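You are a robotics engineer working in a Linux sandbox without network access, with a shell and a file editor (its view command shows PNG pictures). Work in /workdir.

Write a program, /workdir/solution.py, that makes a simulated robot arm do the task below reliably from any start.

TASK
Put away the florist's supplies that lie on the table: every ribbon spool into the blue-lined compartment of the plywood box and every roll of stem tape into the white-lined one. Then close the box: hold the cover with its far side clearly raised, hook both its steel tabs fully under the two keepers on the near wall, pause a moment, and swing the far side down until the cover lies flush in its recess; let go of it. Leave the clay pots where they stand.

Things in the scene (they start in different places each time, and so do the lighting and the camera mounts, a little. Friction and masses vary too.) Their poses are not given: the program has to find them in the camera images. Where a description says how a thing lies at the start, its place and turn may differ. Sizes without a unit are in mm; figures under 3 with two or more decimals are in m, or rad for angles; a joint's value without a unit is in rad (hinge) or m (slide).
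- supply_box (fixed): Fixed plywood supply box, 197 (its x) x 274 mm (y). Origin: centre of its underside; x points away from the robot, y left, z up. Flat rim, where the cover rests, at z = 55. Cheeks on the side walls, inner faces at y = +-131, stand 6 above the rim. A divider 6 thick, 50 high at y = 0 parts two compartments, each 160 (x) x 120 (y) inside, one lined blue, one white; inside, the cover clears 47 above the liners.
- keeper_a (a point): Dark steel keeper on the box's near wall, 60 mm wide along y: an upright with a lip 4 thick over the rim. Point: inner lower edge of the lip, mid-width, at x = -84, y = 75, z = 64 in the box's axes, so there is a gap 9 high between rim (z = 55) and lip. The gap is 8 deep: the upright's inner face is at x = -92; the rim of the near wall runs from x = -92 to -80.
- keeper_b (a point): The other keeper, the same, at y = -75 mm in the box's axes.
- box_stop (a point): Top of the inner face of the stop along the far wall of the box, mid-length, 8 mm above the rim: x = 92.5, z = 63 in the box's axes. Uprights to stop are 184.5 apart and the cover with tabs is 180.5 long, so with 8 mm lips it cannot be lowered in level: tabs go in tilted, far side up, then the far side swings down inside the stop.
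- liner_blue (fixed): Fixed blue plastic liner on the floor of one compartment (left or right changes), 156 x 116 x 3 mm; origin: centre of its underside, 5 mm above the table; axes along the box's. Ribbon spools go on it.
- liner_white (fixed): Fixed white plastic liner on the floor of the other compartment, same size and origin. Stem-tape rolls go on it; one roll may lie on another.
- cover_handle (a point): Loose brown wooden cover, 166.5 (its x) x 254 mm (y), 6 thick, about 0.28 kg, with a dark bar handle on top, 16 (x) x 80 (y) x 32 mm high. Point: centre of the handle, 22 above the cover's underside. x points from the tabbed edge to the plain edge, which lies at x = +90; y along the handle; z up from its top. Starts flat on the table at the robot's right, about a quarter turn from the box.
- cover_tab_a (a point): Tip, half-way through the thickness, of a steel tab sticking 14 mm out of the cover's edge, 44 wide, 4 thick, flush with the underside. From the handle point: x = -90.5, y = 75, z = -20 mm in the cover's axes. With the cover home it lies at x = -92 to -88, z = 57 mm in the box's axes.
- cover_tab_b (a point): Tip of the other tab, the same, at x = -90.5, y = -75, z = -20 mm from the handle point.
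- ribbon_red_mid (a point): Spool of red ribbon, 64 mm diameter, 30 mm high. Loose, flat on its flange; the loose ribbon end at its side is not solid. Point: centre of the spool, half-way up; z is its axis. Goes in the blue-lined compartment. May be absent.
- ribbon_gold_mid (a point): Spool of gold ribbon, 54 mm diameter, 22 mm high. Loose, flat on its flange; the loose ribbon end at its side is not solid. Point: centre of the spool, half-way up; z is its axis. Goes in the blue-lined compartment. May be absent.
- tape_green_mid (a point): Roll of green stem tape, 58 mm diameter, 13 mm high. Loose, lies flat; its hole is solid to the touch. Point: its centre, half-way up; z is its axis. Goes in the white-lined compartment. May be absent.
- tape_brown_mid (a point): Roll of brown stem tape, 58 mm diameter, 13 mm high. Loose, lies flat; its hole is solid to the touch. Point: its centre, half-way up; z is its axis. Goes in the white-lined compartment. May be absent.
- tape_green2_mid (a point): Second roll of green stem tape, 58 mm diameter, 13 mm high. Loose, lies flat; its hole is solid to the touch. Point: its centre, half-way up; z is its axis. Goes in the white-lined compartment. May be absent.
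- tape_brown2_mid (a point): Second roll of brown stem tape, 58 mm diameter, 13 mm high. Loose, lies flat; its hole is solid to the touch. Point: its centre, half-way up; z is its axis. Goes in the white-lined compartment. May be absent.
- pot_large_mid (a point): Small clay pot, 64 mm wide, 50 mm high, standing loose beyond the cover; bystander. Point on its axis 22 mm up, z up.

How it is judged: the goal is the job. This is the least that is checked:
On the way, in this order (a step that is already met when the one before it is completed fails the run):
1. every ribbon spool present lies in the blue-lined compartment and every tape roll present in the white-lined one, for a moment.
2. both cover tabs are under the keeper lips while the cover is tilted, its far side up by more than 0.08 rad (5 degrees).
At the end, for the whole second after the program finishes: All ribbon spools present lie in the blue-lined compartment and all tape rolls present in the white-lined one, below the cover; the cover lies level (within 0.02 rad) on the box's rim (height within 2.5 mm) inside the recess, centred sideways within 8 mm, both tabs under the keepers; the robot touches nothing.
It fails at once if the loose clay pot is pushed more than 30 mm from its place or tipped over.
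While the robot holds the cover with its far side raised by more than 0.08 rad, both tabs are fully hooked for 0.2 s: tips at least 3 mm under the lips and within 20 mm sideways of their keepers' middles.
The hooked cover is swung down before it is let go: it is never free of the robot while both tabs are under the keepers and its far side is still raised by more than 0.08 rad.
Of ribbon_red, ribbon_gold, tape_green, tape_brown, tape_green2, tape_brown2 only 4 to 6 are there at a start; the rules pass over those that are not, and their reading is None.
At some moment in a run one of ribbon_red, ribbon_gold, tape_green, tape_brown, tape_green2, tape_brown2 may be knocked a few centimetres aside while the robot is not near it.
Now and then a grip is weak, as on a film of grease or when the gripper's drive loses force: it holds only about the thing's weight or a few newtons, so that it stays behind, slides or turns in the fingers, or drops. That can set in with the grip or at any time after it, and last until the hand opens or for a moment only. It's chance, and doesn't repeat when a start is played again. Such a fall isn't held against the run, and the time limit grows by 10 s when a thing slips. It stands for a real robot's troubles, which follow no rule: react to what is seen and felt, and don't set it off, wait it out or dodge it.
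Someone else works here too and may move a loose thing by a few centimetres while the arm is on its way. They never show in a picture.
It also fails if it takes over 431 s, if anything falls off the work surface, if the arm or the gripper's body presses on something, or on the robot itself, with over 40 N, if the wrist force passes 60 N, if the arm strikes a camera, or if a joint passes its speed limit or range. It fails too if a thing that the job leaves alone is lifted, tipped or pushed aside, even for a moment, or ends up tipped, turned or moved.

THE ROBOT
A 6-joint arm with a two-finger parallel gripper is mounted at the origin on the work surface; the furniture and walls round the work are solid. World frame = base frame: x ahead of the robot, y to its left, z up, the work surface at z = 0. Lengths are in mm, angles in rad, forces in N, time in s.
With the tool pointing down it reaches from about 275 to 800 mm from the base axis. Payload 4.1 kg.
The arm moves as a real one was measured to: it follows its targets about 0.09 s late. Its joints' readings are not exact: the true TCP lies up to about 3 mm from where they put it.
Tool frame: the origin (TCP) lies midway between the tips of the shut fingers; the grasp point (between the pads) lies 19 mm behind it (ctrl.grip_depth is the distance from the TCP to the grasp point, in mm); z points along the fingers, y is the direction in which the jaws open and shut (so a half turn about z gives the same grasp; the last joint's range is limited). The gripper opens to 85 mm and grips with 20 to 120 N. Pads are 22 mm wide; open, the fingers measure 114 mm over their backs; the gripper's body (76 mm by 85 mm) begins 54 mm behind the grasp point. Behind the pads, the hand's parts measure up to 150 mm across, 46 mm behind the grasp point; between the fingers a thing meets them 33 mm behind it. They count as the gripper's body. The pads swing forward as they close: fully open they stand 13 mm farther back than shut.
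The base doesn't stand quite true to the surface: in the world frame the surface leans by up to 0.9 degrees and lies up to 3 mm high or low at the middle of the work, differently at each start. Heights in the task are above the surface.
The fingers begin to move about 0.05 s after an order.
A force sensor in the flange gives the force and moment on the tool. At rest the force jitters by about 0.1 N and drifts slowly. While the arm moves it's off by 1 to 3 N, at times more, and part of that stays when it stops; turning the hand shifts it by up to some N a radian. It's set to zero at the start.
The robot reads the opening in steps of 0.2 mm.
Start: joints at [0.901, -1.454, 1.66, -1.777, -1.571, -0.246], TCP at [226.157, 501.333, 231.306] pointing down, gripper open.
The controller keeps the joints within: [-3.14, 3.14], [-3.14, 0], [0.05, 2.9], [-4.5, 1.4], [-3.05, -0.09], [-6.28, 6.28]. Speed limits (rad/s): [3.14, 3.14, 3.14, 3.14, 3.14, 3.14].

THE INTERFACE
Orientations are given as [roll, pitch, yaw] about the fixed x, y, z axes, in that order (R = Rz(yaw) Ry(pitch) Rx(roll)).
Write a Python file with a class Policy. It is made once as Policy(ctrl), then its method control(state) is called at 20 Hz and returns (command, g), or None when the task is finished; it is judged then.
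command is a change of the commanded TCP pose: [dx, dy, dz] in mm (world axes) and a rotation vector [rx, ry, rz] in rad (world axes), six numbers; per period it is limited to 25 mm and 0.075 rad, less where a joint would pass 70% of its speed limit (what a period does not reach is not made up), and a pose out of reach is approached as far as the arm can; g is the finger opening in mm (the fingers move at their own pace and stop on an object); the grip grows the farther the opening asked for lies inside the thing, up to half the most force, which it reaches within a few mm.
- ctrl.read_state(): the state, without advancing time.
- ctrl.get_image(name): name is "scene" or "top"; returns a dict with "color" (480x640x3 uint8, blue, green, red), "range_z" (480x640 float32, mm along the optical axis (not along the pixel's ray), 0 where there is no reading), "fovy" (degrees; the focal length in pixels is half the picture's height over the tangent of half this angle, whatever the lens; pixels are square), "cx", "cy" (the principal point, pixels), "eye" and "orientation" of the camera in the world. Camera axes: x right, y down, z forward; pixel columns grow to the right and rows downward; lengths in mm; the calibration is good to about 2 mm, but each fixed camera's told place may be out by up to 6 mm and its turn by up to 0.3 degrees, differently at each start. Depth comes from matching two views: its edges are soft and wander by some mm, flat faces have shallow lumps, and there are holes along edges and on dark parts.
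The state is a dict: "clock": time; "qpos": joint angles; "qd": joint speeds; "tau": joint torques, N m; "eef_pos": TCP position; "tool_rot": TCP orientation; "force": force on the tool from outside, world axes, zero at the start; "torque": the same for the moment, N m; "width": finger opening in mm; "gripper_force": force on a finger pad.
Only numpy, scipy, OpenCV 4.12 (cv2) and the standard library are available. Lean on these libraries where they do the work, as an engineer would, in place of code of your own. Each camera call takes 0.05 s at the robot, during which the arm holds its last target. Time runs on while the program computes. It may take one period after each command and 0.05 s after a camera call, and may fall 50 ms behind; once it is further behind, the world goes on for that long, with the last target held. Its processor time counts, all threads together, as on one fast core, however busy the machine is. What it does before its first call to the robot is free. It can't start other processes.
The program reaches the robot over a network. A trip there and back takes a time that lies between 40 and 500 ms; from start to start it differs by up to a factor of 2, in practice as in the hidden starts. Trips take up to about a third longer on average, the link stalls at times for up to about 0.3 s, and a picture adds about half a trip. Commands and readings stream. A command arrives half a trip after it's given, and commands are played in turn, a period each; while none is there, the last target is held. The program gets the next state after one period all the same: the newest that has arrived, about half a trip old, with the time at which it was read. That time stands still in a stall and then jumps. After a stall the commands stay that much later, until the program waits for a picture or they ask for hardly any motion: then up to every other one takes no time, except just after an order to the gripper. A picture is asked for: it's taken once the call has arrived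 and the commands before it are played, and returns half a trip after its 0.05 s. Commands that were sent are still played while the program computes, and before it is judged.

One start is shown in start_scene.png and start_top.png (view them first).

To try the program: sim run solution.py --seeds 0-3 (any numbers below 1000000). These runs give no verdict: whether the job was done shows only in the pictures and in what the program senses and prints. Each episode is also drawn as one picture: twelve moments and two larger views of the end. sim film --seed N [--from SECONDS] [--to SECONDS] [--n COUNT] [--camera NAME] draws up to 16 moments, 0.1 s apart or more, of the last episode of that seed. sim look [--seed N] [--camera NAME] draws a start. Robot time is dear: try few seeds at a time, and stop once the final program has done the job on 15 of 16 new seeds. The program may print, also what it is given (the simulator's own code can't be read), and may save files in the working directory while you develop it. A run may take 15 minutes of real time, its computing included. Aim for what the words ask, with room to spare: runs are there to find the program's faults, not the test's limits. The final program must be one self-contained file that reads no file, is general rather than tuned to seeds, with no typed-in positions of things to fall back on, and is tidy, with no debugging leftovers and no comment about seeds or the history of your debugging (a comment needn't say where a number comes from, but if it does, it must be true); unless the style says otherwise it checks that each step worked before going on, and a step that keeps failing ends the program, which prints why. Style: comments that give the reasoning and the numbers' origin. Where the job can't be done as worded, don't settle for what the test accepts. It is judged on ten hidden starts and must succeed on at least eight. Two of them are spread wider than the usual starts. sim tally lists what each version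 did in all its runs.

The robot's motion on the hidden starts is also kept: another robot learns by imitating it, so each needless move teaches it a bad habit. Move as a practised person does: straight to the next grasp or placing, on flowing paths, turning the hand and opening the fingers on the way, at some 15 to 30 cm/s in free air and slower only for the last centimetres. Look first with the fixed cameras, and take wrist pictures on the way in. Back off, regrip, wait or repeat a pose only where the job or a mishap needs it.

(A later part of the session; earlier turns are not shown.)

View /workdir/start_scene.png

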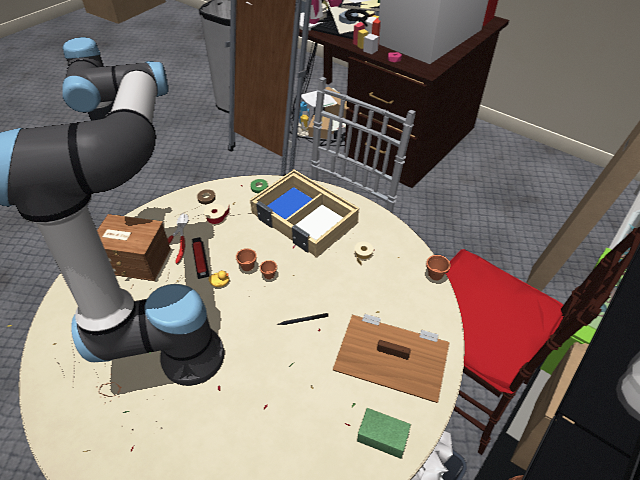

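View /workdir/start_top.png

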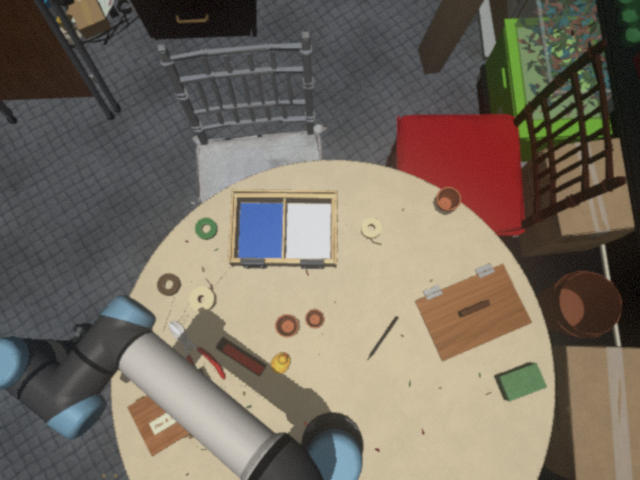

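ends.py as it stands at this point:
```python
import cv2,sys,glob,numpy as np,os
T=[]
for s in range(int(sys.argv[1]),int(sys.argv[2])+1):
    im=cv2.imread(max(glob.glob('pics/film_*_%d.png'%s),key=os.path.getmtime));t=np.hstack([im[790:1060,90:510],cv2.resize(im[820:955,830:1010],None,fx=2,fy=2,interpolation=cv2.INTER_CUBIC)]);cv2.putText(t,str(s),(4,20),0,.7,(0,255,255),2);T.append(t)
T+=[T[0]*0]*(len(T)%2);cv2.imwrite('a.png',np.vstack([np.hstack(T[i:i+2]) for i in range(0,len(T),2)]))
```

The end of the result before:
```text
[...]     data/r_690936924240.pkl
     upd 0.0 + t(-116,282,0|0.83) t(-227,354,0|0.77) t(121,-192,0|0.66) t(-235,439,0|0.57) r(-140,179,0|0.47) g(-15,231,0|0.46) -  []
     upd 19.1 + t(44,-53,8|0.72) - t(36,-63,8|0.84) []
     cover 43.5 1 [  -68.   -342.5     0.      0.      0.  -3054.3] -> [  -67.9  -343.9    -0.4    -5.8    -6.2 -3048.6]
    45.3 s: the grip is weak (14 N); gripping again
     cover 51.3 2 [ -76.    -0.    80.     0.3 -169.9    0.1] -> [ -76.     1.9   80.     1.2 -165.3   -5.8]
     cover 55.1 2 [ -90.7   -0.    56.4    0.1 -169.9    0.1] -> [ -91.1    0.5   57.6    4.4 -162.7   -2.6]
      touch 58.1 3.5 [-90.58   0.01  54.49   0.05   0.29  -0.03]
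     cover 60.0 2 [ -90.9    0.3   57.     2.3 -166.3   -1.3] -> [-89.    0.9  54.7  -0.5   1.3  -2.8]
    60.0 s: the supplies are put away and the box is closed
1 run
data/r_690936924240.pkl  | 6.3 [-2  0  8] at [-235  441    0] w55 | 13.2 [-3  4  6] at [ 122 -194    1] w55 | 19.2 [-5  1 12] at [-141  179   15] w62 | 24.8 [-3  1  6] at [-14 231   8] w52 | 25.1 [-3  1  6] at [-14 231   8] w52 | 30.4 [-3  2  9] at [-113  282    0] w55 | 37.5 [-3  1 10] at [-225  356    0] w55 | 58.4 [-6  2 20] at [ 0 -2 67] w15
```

```bash
cd /workdir; md5sum solution.py; sim run solution.py --seeds 200-203 | grep -v -e printed -e drawn | cut -c1-220; sim run solution.py --seeds 204-207 | grep -v -e printed -e drawn | cut -c1-220; python3 ends.py 200 207
```

View /workdir/a.png

```text
7578996512752e9620e6f117a33044ce  solution.py
seed 200: ran (52.81 s, 1.56 s of it while the program computed)
  peaks (forces smoothed over 0.04 s; joint_speed as a share of its limit): {'wrist_N': 14.15, 'joint_speed': 0.42}
    51.3 s: the supplies are put away and the box is closed
seed 201: ran (59.27 s, 1.48 s of it while the program computed)
  peaks (forces smoothed over 0.04 s; joint_speed as a share of its limit): {'wrist_N': 14.51, 'joint_speed': 0.42}; upsets: ['tape_brown knocked at 15.9 s']
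    57.8 s: the supplies are put away and the box is closed
seed 202: ran (60.04 s, 1.92 s of it while the program computed)
  peaks (forces smoothed over 0.04 s; joint_speed as a share of its limit): {'wrist_N': 15.9, 'joint_speed': 0.41}; upsets: ['ribbon_gold knocked at 33.7 s']
    7.0 s: putting away: it slipped out of the fingers
    18.0 s: putting away: it slipped out of the fingers
    58.6 s: the supplies are put away and the box is closed
seed 203: ran (49.02 s, 1.49 s of it while the program computed)
  peaks (forces smoothed over 0.04 s; joint_speed as a share of its limit): {'wrist_N': 16.52, 'joint_speed': 0.43}; upsets: ['ribbon_red was moved 23 mm at 3.4 s', 'tape_brown2 knocked at 14.7 s']
    47.5 s: the supplies are put away and the box is closed
4 run
seed 204: ran (61.66 s, 1.93 s of it while the program computed)
  peaks (forces smoothed over 0.04 s; joint_speed as a share of its limit): {'wrist_N': 12.53, 'joint_speed': 0.43}; upsets: ['ribbon_red knocked at 23.9 s']
    60.1 s: the supplies are put away and the box is closed
seed 205: ran (55.95 s, 1.52 s of it while the program computed)
  peaks (forces smoothed over 0.04 s; joint_speed as a share of its limit): {'wrist_N': 14.22, 'joint_speed': 0.43}; upsets: ['ribbon_red was moved 21 mm at 7.8 s', 'ribbon_red knocked at 13.4 s']
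    54.4 s: the supplies are put away and the box is closed
seed 206: ran (59.98 s, 1.56 s of it while the program computed)
  peaks (forces smoothed over 0.04 s; joint_speed as a share of its limit): {'wrist_N': 15.62, 'joint_speed': 0.43}; upsets: ['ribbon_red was moved 22 mm at 7.3 s']
    58.4 s: the supplies are put away and the box is closed
seed 207: ran (50.65 s, 1.54 s of it while the program computed)
  peaks (forces smoothed over 0.04 s; joint_speed as a share of its limit): {'wrist_N': 15.28, 'joint_speed': 0.43}; upsets: ['ribbon_red was moved 16 mm at 2.7 s']
    49.1 s: the supplies are put away and the box is closed
4 run
```

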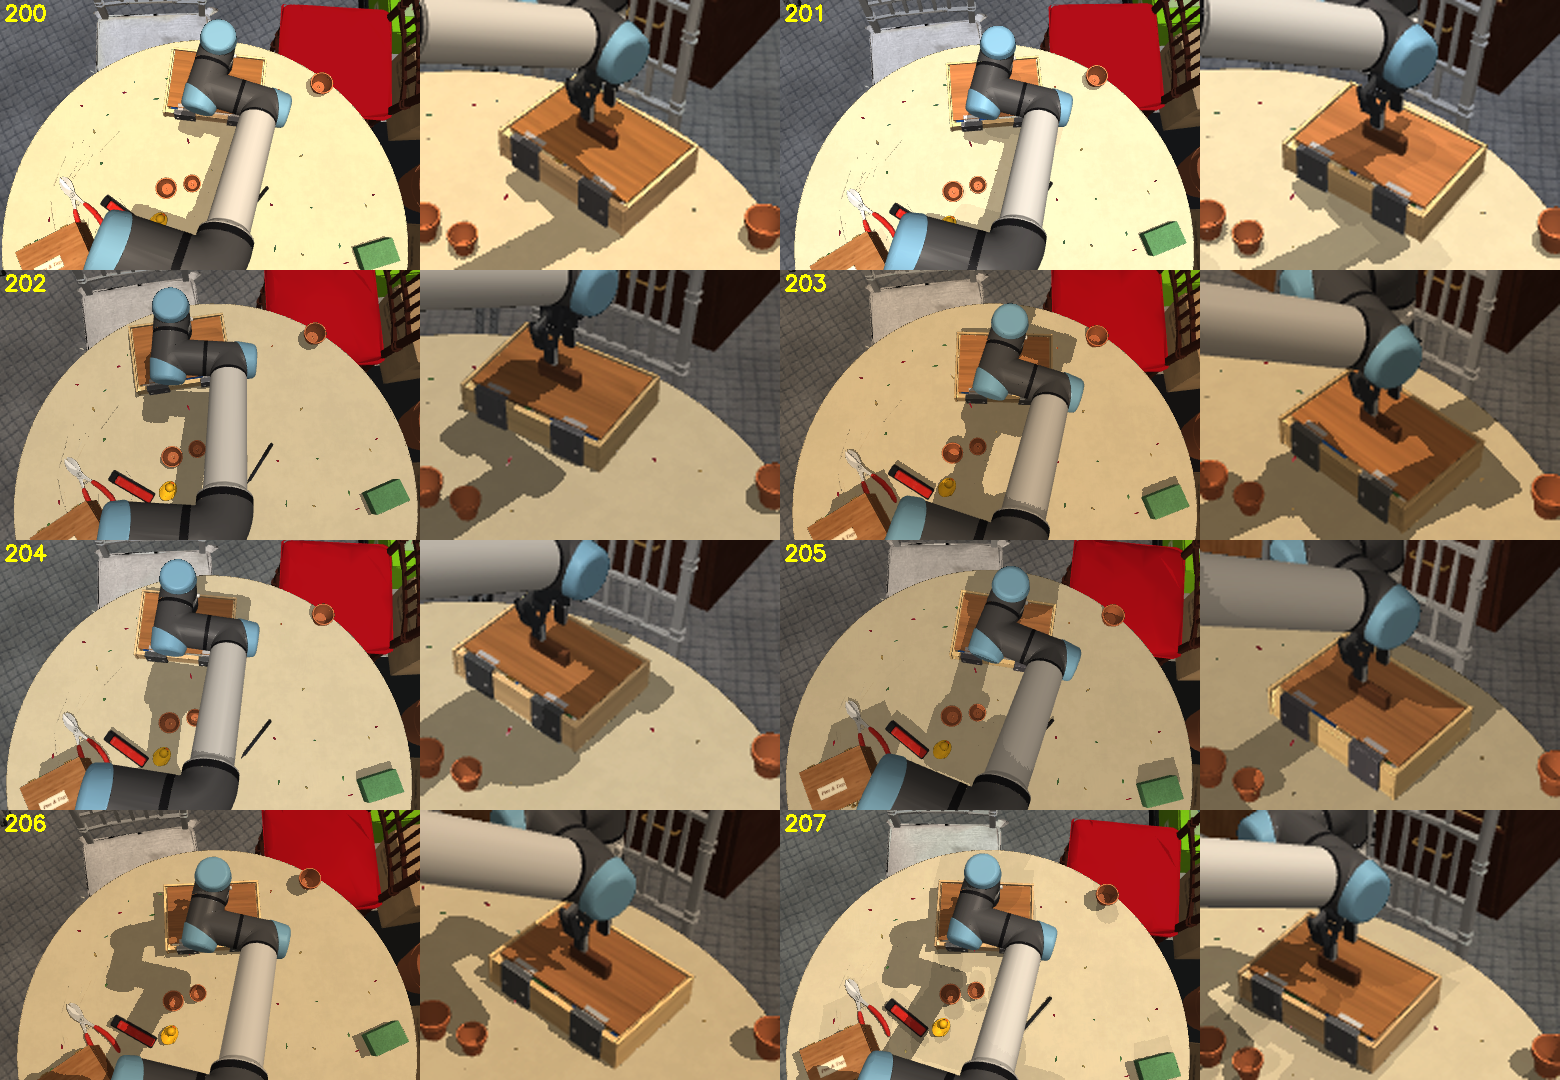

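```bash
cd /workdir; sim run solution.py --seeds 208-211 | grep -v -e printed -e drawn | cut -c1-220; sim run solution.py --seeds 212-215 | grep -v -e printed -e drawn | cut -c1-220; python3 ends.py 208 215
```

View /workdir/a.png

```text
seed 208: ran (53.61 s, 1.34 s of it while the program computed)
  peaks (forces smoothed over 0.04 s; joint_speed as a share of its limit): {'wrist_N': 14.72, 'joint_speed': 0.43}; upsets: ['ribbon_red knocked at 31.3 s']
    52.0 s: the supplies are put away and the box is closed
seed 209: ran (60.44 s, 1.32 s of it while the program computed)
  peaks (forces smoothed over 0.04 s; joint_speed as a share of its limit): {'wrist_N': 14.88, 'joint_speed': 0.41}
    58.9 s: the supplies are put away and the box is closed
seed 210: ran (49.17 s, 1.02 s of it while the program computed)
  peaks (forces smoothed over 0.04 s; joint_speed as a share of its limit): {'wrist_N': 14.16, 'joint_speed': 0.4}; upsets: ['tape_green was moved 23 mm at 22.6 s']
    47.6 s: the supplies are put away and the box is closed
seed 211: ran (55.16 s, 1.22 s of it while the program computed)
  peaks (forces smoothed over 0.04 s; joint_speed as a share of its limit): {'wrist_N': 17.49, 'joint_speed': 0.43}; upsets: ['ribbon_red was moved 22 mm at 8.8 s', 'tape_brown2 knocked at 29.9 s']
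    53.6 s: the supplies are put away and the box is closed
4 run
seed 212: ran (44.73 s, 1.18 s of it while the program computed)
  peaks (forces smoothed over 0.04 s; joint_speed as a share of its limit): {'wrist_N': 14.13, 'joint_speed': 0.42}
    43.2 s: the supplies are put away and the box is closed
seed 213: ran (44.02 s, 1.23 s of it while the program computed)
  peaks (forces smoothed over 0.04 s; joint_speed as a share of its limit): {'wrist_N': 14.33, 'joint_speed': 0.43}
    42.5 s: the supplies are put away and the box is closed
seed 214: ran (64.53 s, 2.08 s of it while the program computed)
  peaks (forces smoothed over 0.04 s; joint_speed as a share of its limit): {'wrist_N': 13.83, 'joint_speed': 0.41}; upsets: ['ribbon_red was moved 24 mm at 3.5 s', 'tape_brown2 knocked at 25.0 s']
    38.2 s: closing the box: it slipped out of the fingers
    45.1 s: closing the box: it slipped out of the fingers
    63.0 s: the supplies are put away and the box is closed
seed 215: ran (51.88 s, 1.21 s of it while the program computed)
  peaks (forces smoothed over 0.04 s; joint_speed as a share of its limit): {'wrist_N': 15.5, 'joint_speed': 0.25}; upsets: ['ribbon_red was moved 25 mm at 4.9 s']
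    50.4 s: the supplies are put away and the box is closed
4 run
```

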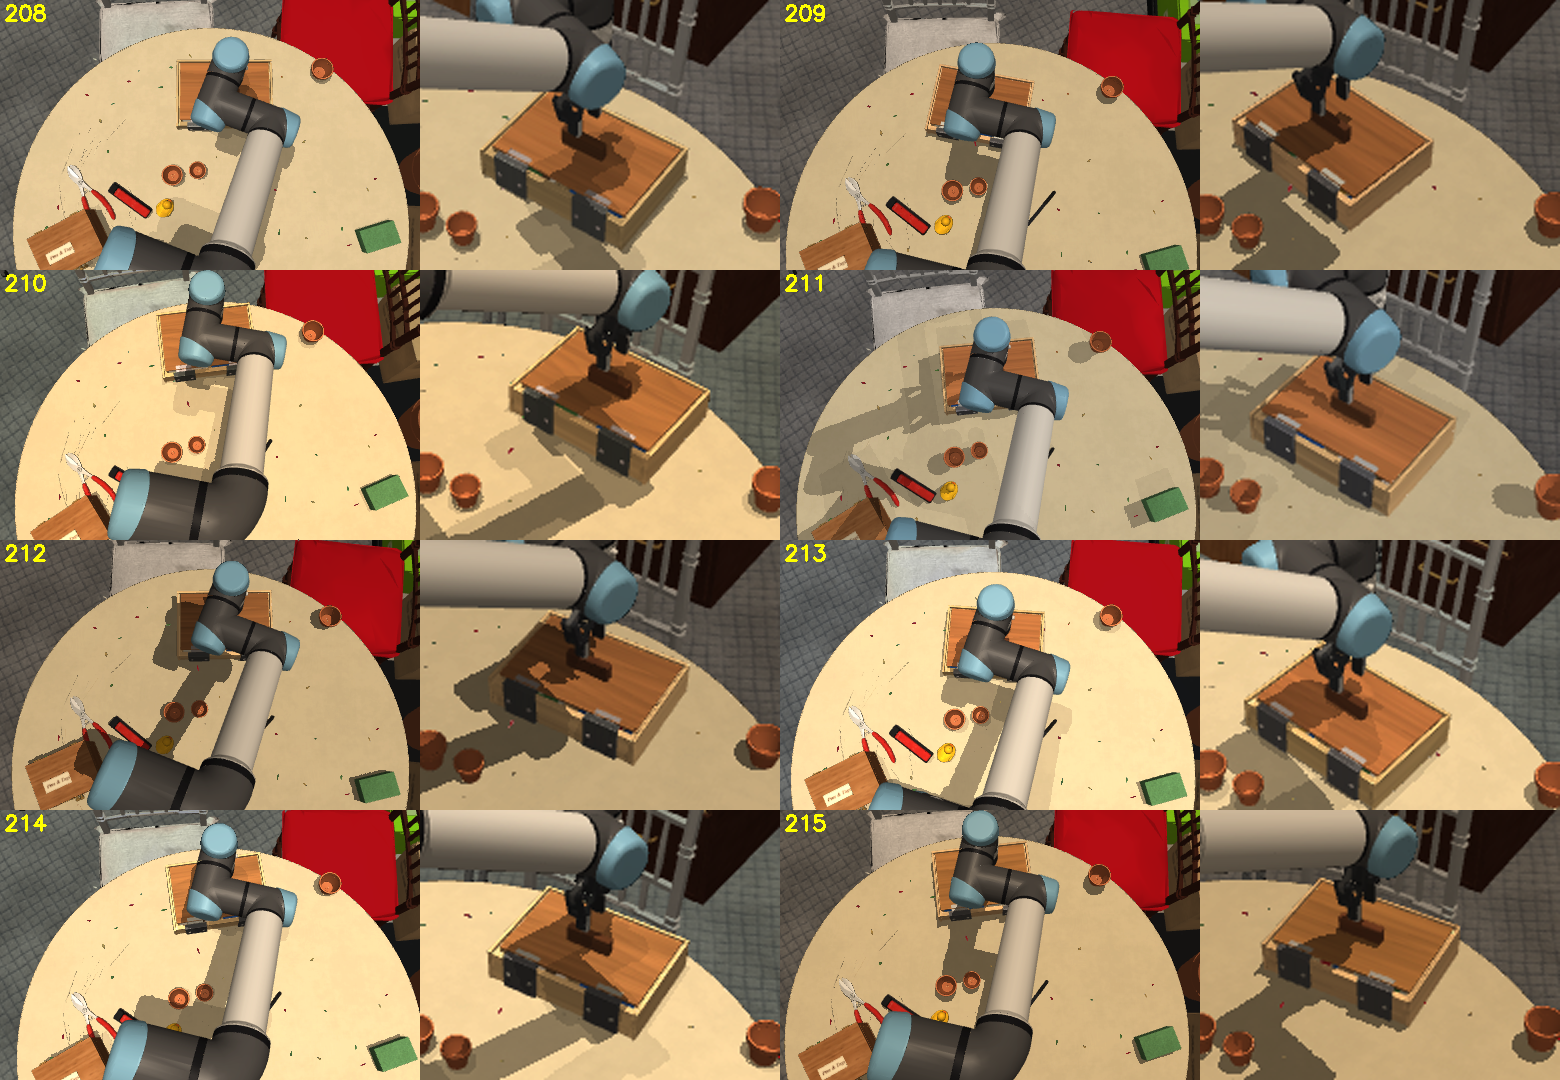

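```bash
cd /workdir; cat > t28.py <<'E'
import subprocess,cv2,numpy as np
end={200:52.8,201:59.3,202:60,203:49,204:61.7,205:56,206:60,207:50.6,208:53.6,209:60.4,210:49.2,211:55.2,212:44.7,213:44,214:64.5,215:51.9};T=[]
for s,t in end.items():
    o=subprocess.run(f'sim film --seed {s} --from {t-15.5:.1f} --to {t-15.4:.1f} --n 1 --camera top',shell=True,capture_output=True,text=True).stdout
    im=cv2.imread(o.split()[-1]);h,w=im.shape[:2]
    if s==200:print(o,im.shape)
    T.append(im)
np.save('c.npy',np.array(T))
E
python3 t28.py; sim film --seed 214 --from 35 --to 50 --n 16 | tail -1; sim tally | tail -8 | cut -c1-200
```

```text
picture: /workdir/pics/part_3_200.png
 (450, 1200, 3)
picture: /workdir/pics/part_19_214.png
version 16, dev.py: 8 runs, on seeds 40-47; peak wrist force 17 N, highest fall 55 mm, largest shift of a thing to be left alone 0 mm
version 17, st_item.py: 4 runs, on seeds 50-53; peak wrist force 45 N, highest fall 75 mm, largest shift of a thing to be left alone 0 mm
version 18, st_cover.py: 2 runs, on seeds 54-55; peak wrist force 15 N, highest fall 18 mm, largest shift of a thing to be left alone 0 mm
version 19, dev.py: 1 runs, on seeds 54; peak wrist force 15 N, highest fall 67 mm, largest shift of a thing to be left alone 0 mm
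version 20, dev.py: 3 runs, on seeds 54-55,100; peak wrist force 17 N, highest fall 6 mm, largest shift of a thing to be left alone 0 mm
version 21, solution.py: 4 runs, on seeds 100-103; peak wrist force 38 N, highest fall 5 mm, largest shift of a thing to be left alone 0 mm
version 22, dev.py: 1 runs, on seeds 100; peak wrist force 19 N, highest fall 5 mm, largest shift of a thing to be left alone 0 mm
version 23, solution.py as it stands: 16 runs, on seeds 200-215; peak wrist force 18 N, highest fall 6 mm, largest shift of a thing to be left alone 0 mm
```

```bash
cd /workdir; python3 - <<'E'
import numpy as np,cv2
T=np.load('c.npy');O=[]
for s,im in enumerate(T):
    t=cv2.resize(im[120:270,190:390],None,fx=2,fy=2,interpolation=cv2.INTER_CUBIC);cv2.putText(t,str(200+s),(4,20),0,.7,(0,255,255),2);O.append(t)
cv2.imwrite('a.png',np.vstack([np.hstack(O[i:i+4]) for i in range(0,16,4)]))
E
sim tally | cut -c1-190 | head -17
```

View /workdir/a.png

View /workdir/pics/part_19_214.png

```text
versions 1-11: 35 runs
version 12, st_item.py: 4 runs, on seeds 30-33; peak wrist force 0 N, highest fall 0 mm, largest shift of a thing to be left alone 0 mm
version 13, st_cover.py: 4 runs, on seeds 34-37; peak wrist force 0 N, highest fall 0 mm, largest shift of a thing to be left alone 0 mm
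version 14, st_item.py: 4 runs, on seeds 30-33; peak wrist force 15 N, highest fall 70 mm, largest shift of a thing to be left alone 0 mm
version 15, st_cover.py: 4 runs, on seeds 34-37; peak wrist force 32 N, highest fall 14 mm, largest shift of a thing to be left alone 0 mm
version 16, dev.py: 8 runs, on seeds 40-47; peak wrist force 17 N, highest fall 55 mm, largest shift of a thing to be left alone 0 mm
version 17, st_item.py: 4 runs, on seeds 50-53; peak wrist force 45 N, highest fall 75 mm, largest shift of a thing to be left alone 0 mm
version 18, st_cover.py: 2 runs, on seeds 54-55; peak wrist force 15 N, highest fall 18 mm, largest shift of a thing to be left alone 0 mm
version 19, dev.py: 1 runs, on seeds 54; peak wrist force 15 N, highest fall 67 mm, largest shift of a thing to be left alone 0 mm
version 20, dev.py: 3 runs, on seeds 54-55,100; peak wrist force 17 N, highest fall 6 mm, largest shift of a thing to be left alone 0 mm
version 21, solution.py: 4 runs, on seeds 100-103; peak wrist force 38 N, highest fall 5 mm, largest shift of a thing to be left alone 0 mm
version 22, dev.py: 1 runs, on seeds 100; peak wrist force 19 N, highest fall 5 mm, largest shift of a thing to be left alone 0 mm
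version 23, solution.py as it stands: 16 runs, on seeds 200-215; peak wrist force 18 N, highest fall 6 mm, largest shift of a thing to be left alone 0 mm
```

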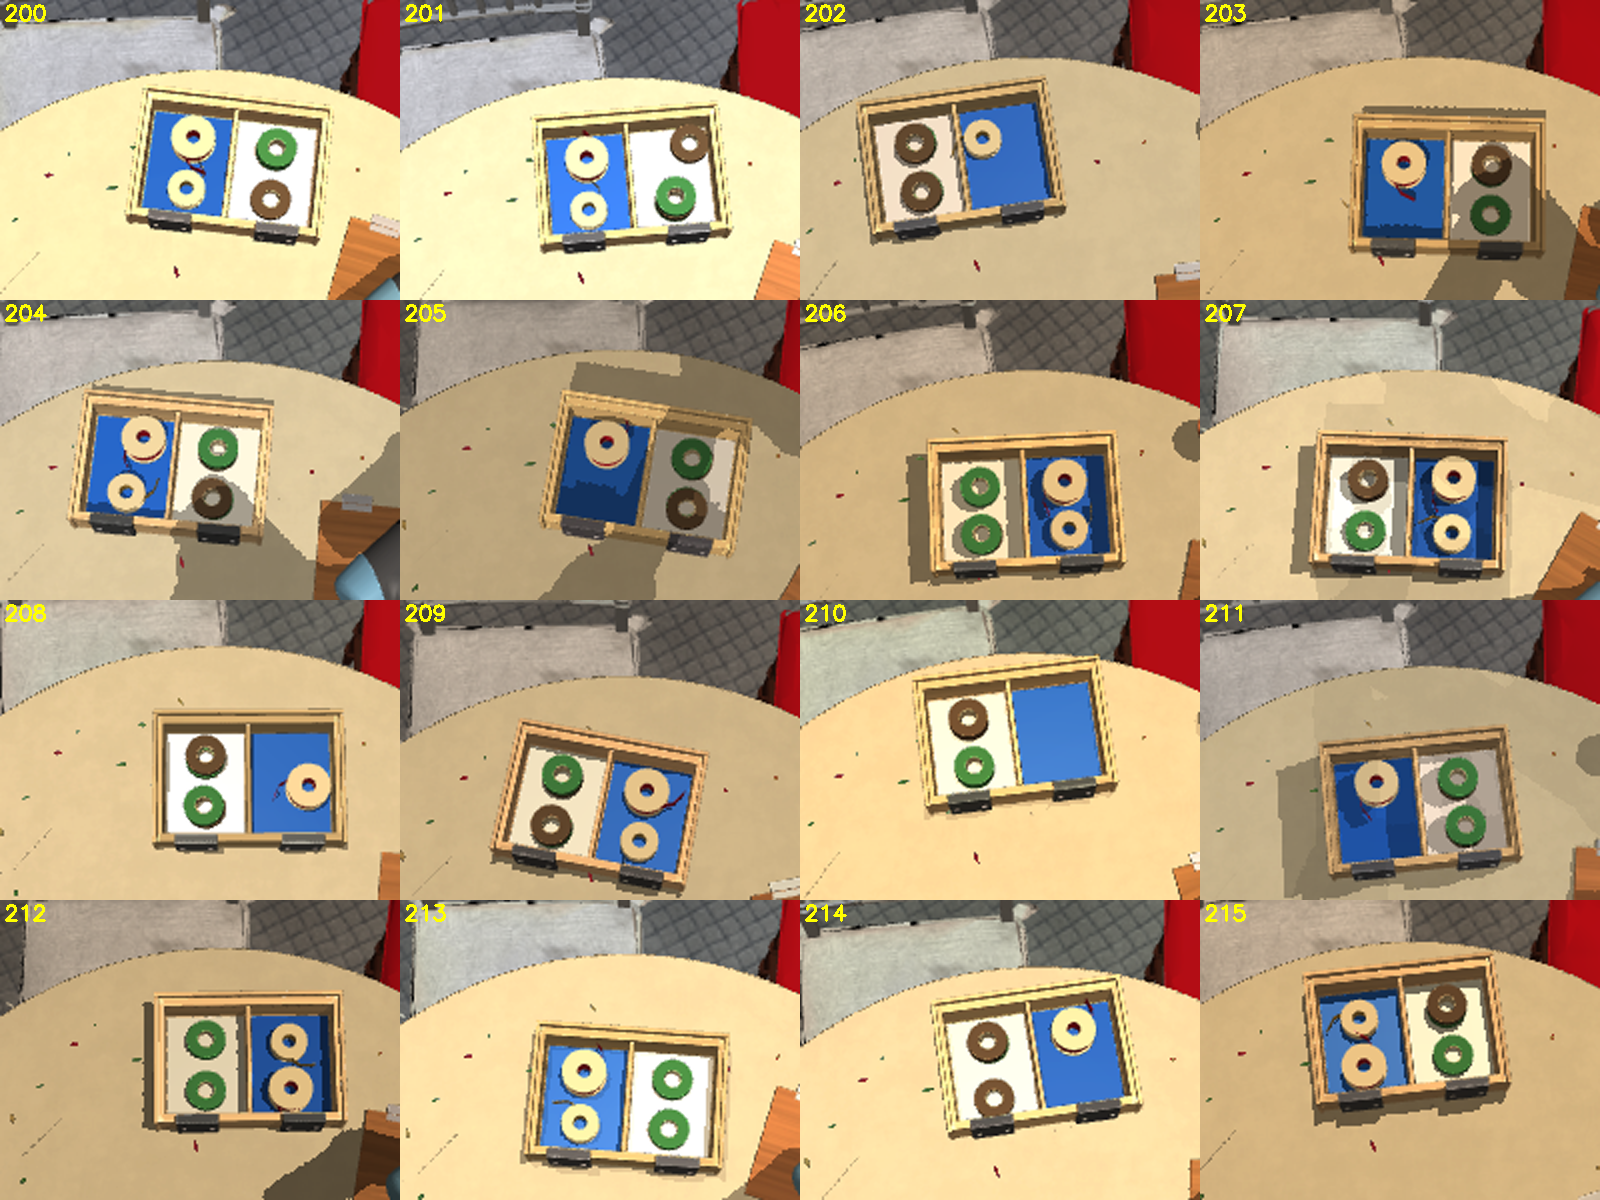

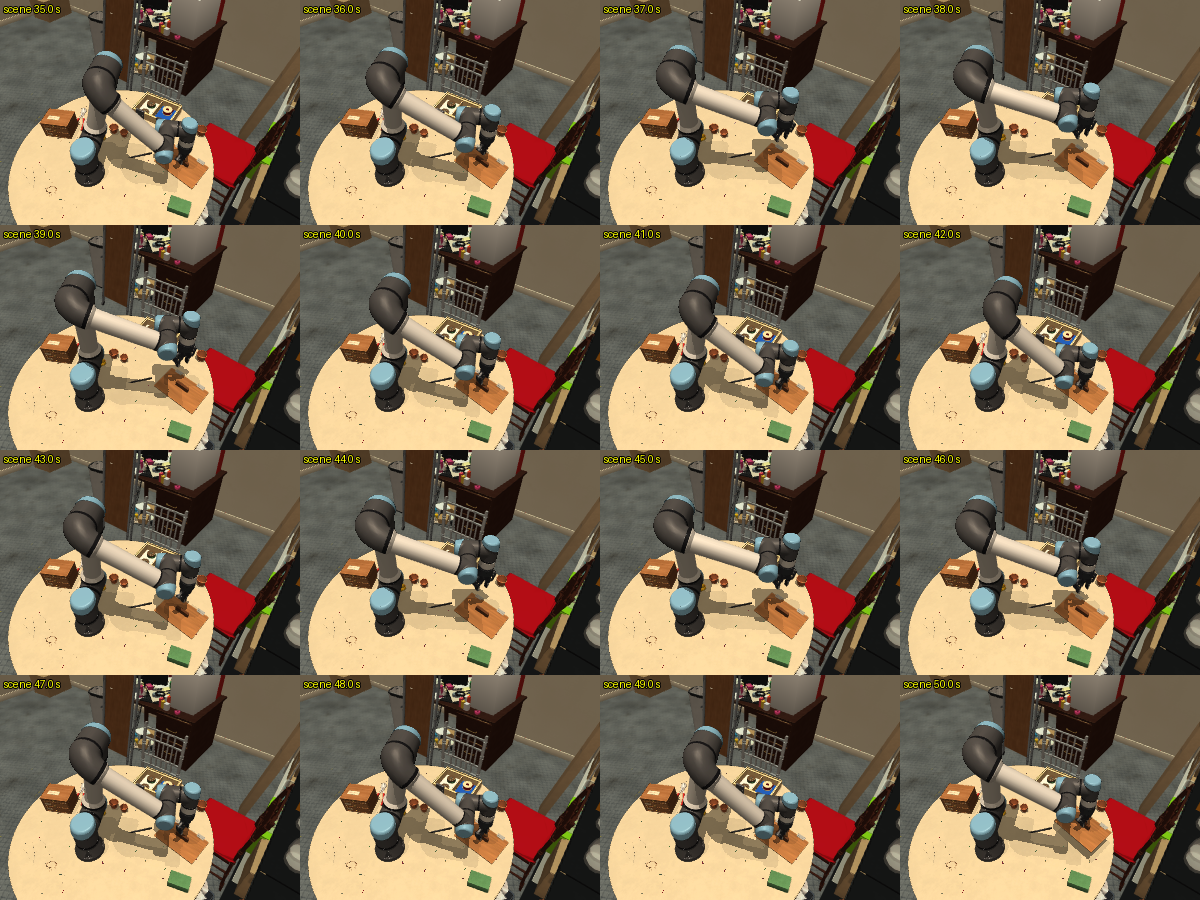

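```bash
cd /workdir; p=$(sim look --seed 210 --camera top | tail -1 | awk '{print $NF}'); cp $p a.png; md5sum solution.py; grep -n -i -e seed -e debug -e pickle -e 'open(' solution.py; wc -l solution.py
```

View /workdir/a.png

```text
7578996512752e9620e6f117a33044ce  solution.py
1275 solution.py
```

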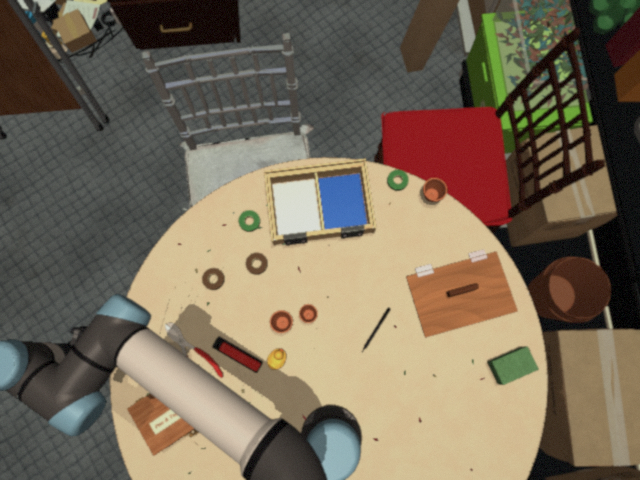

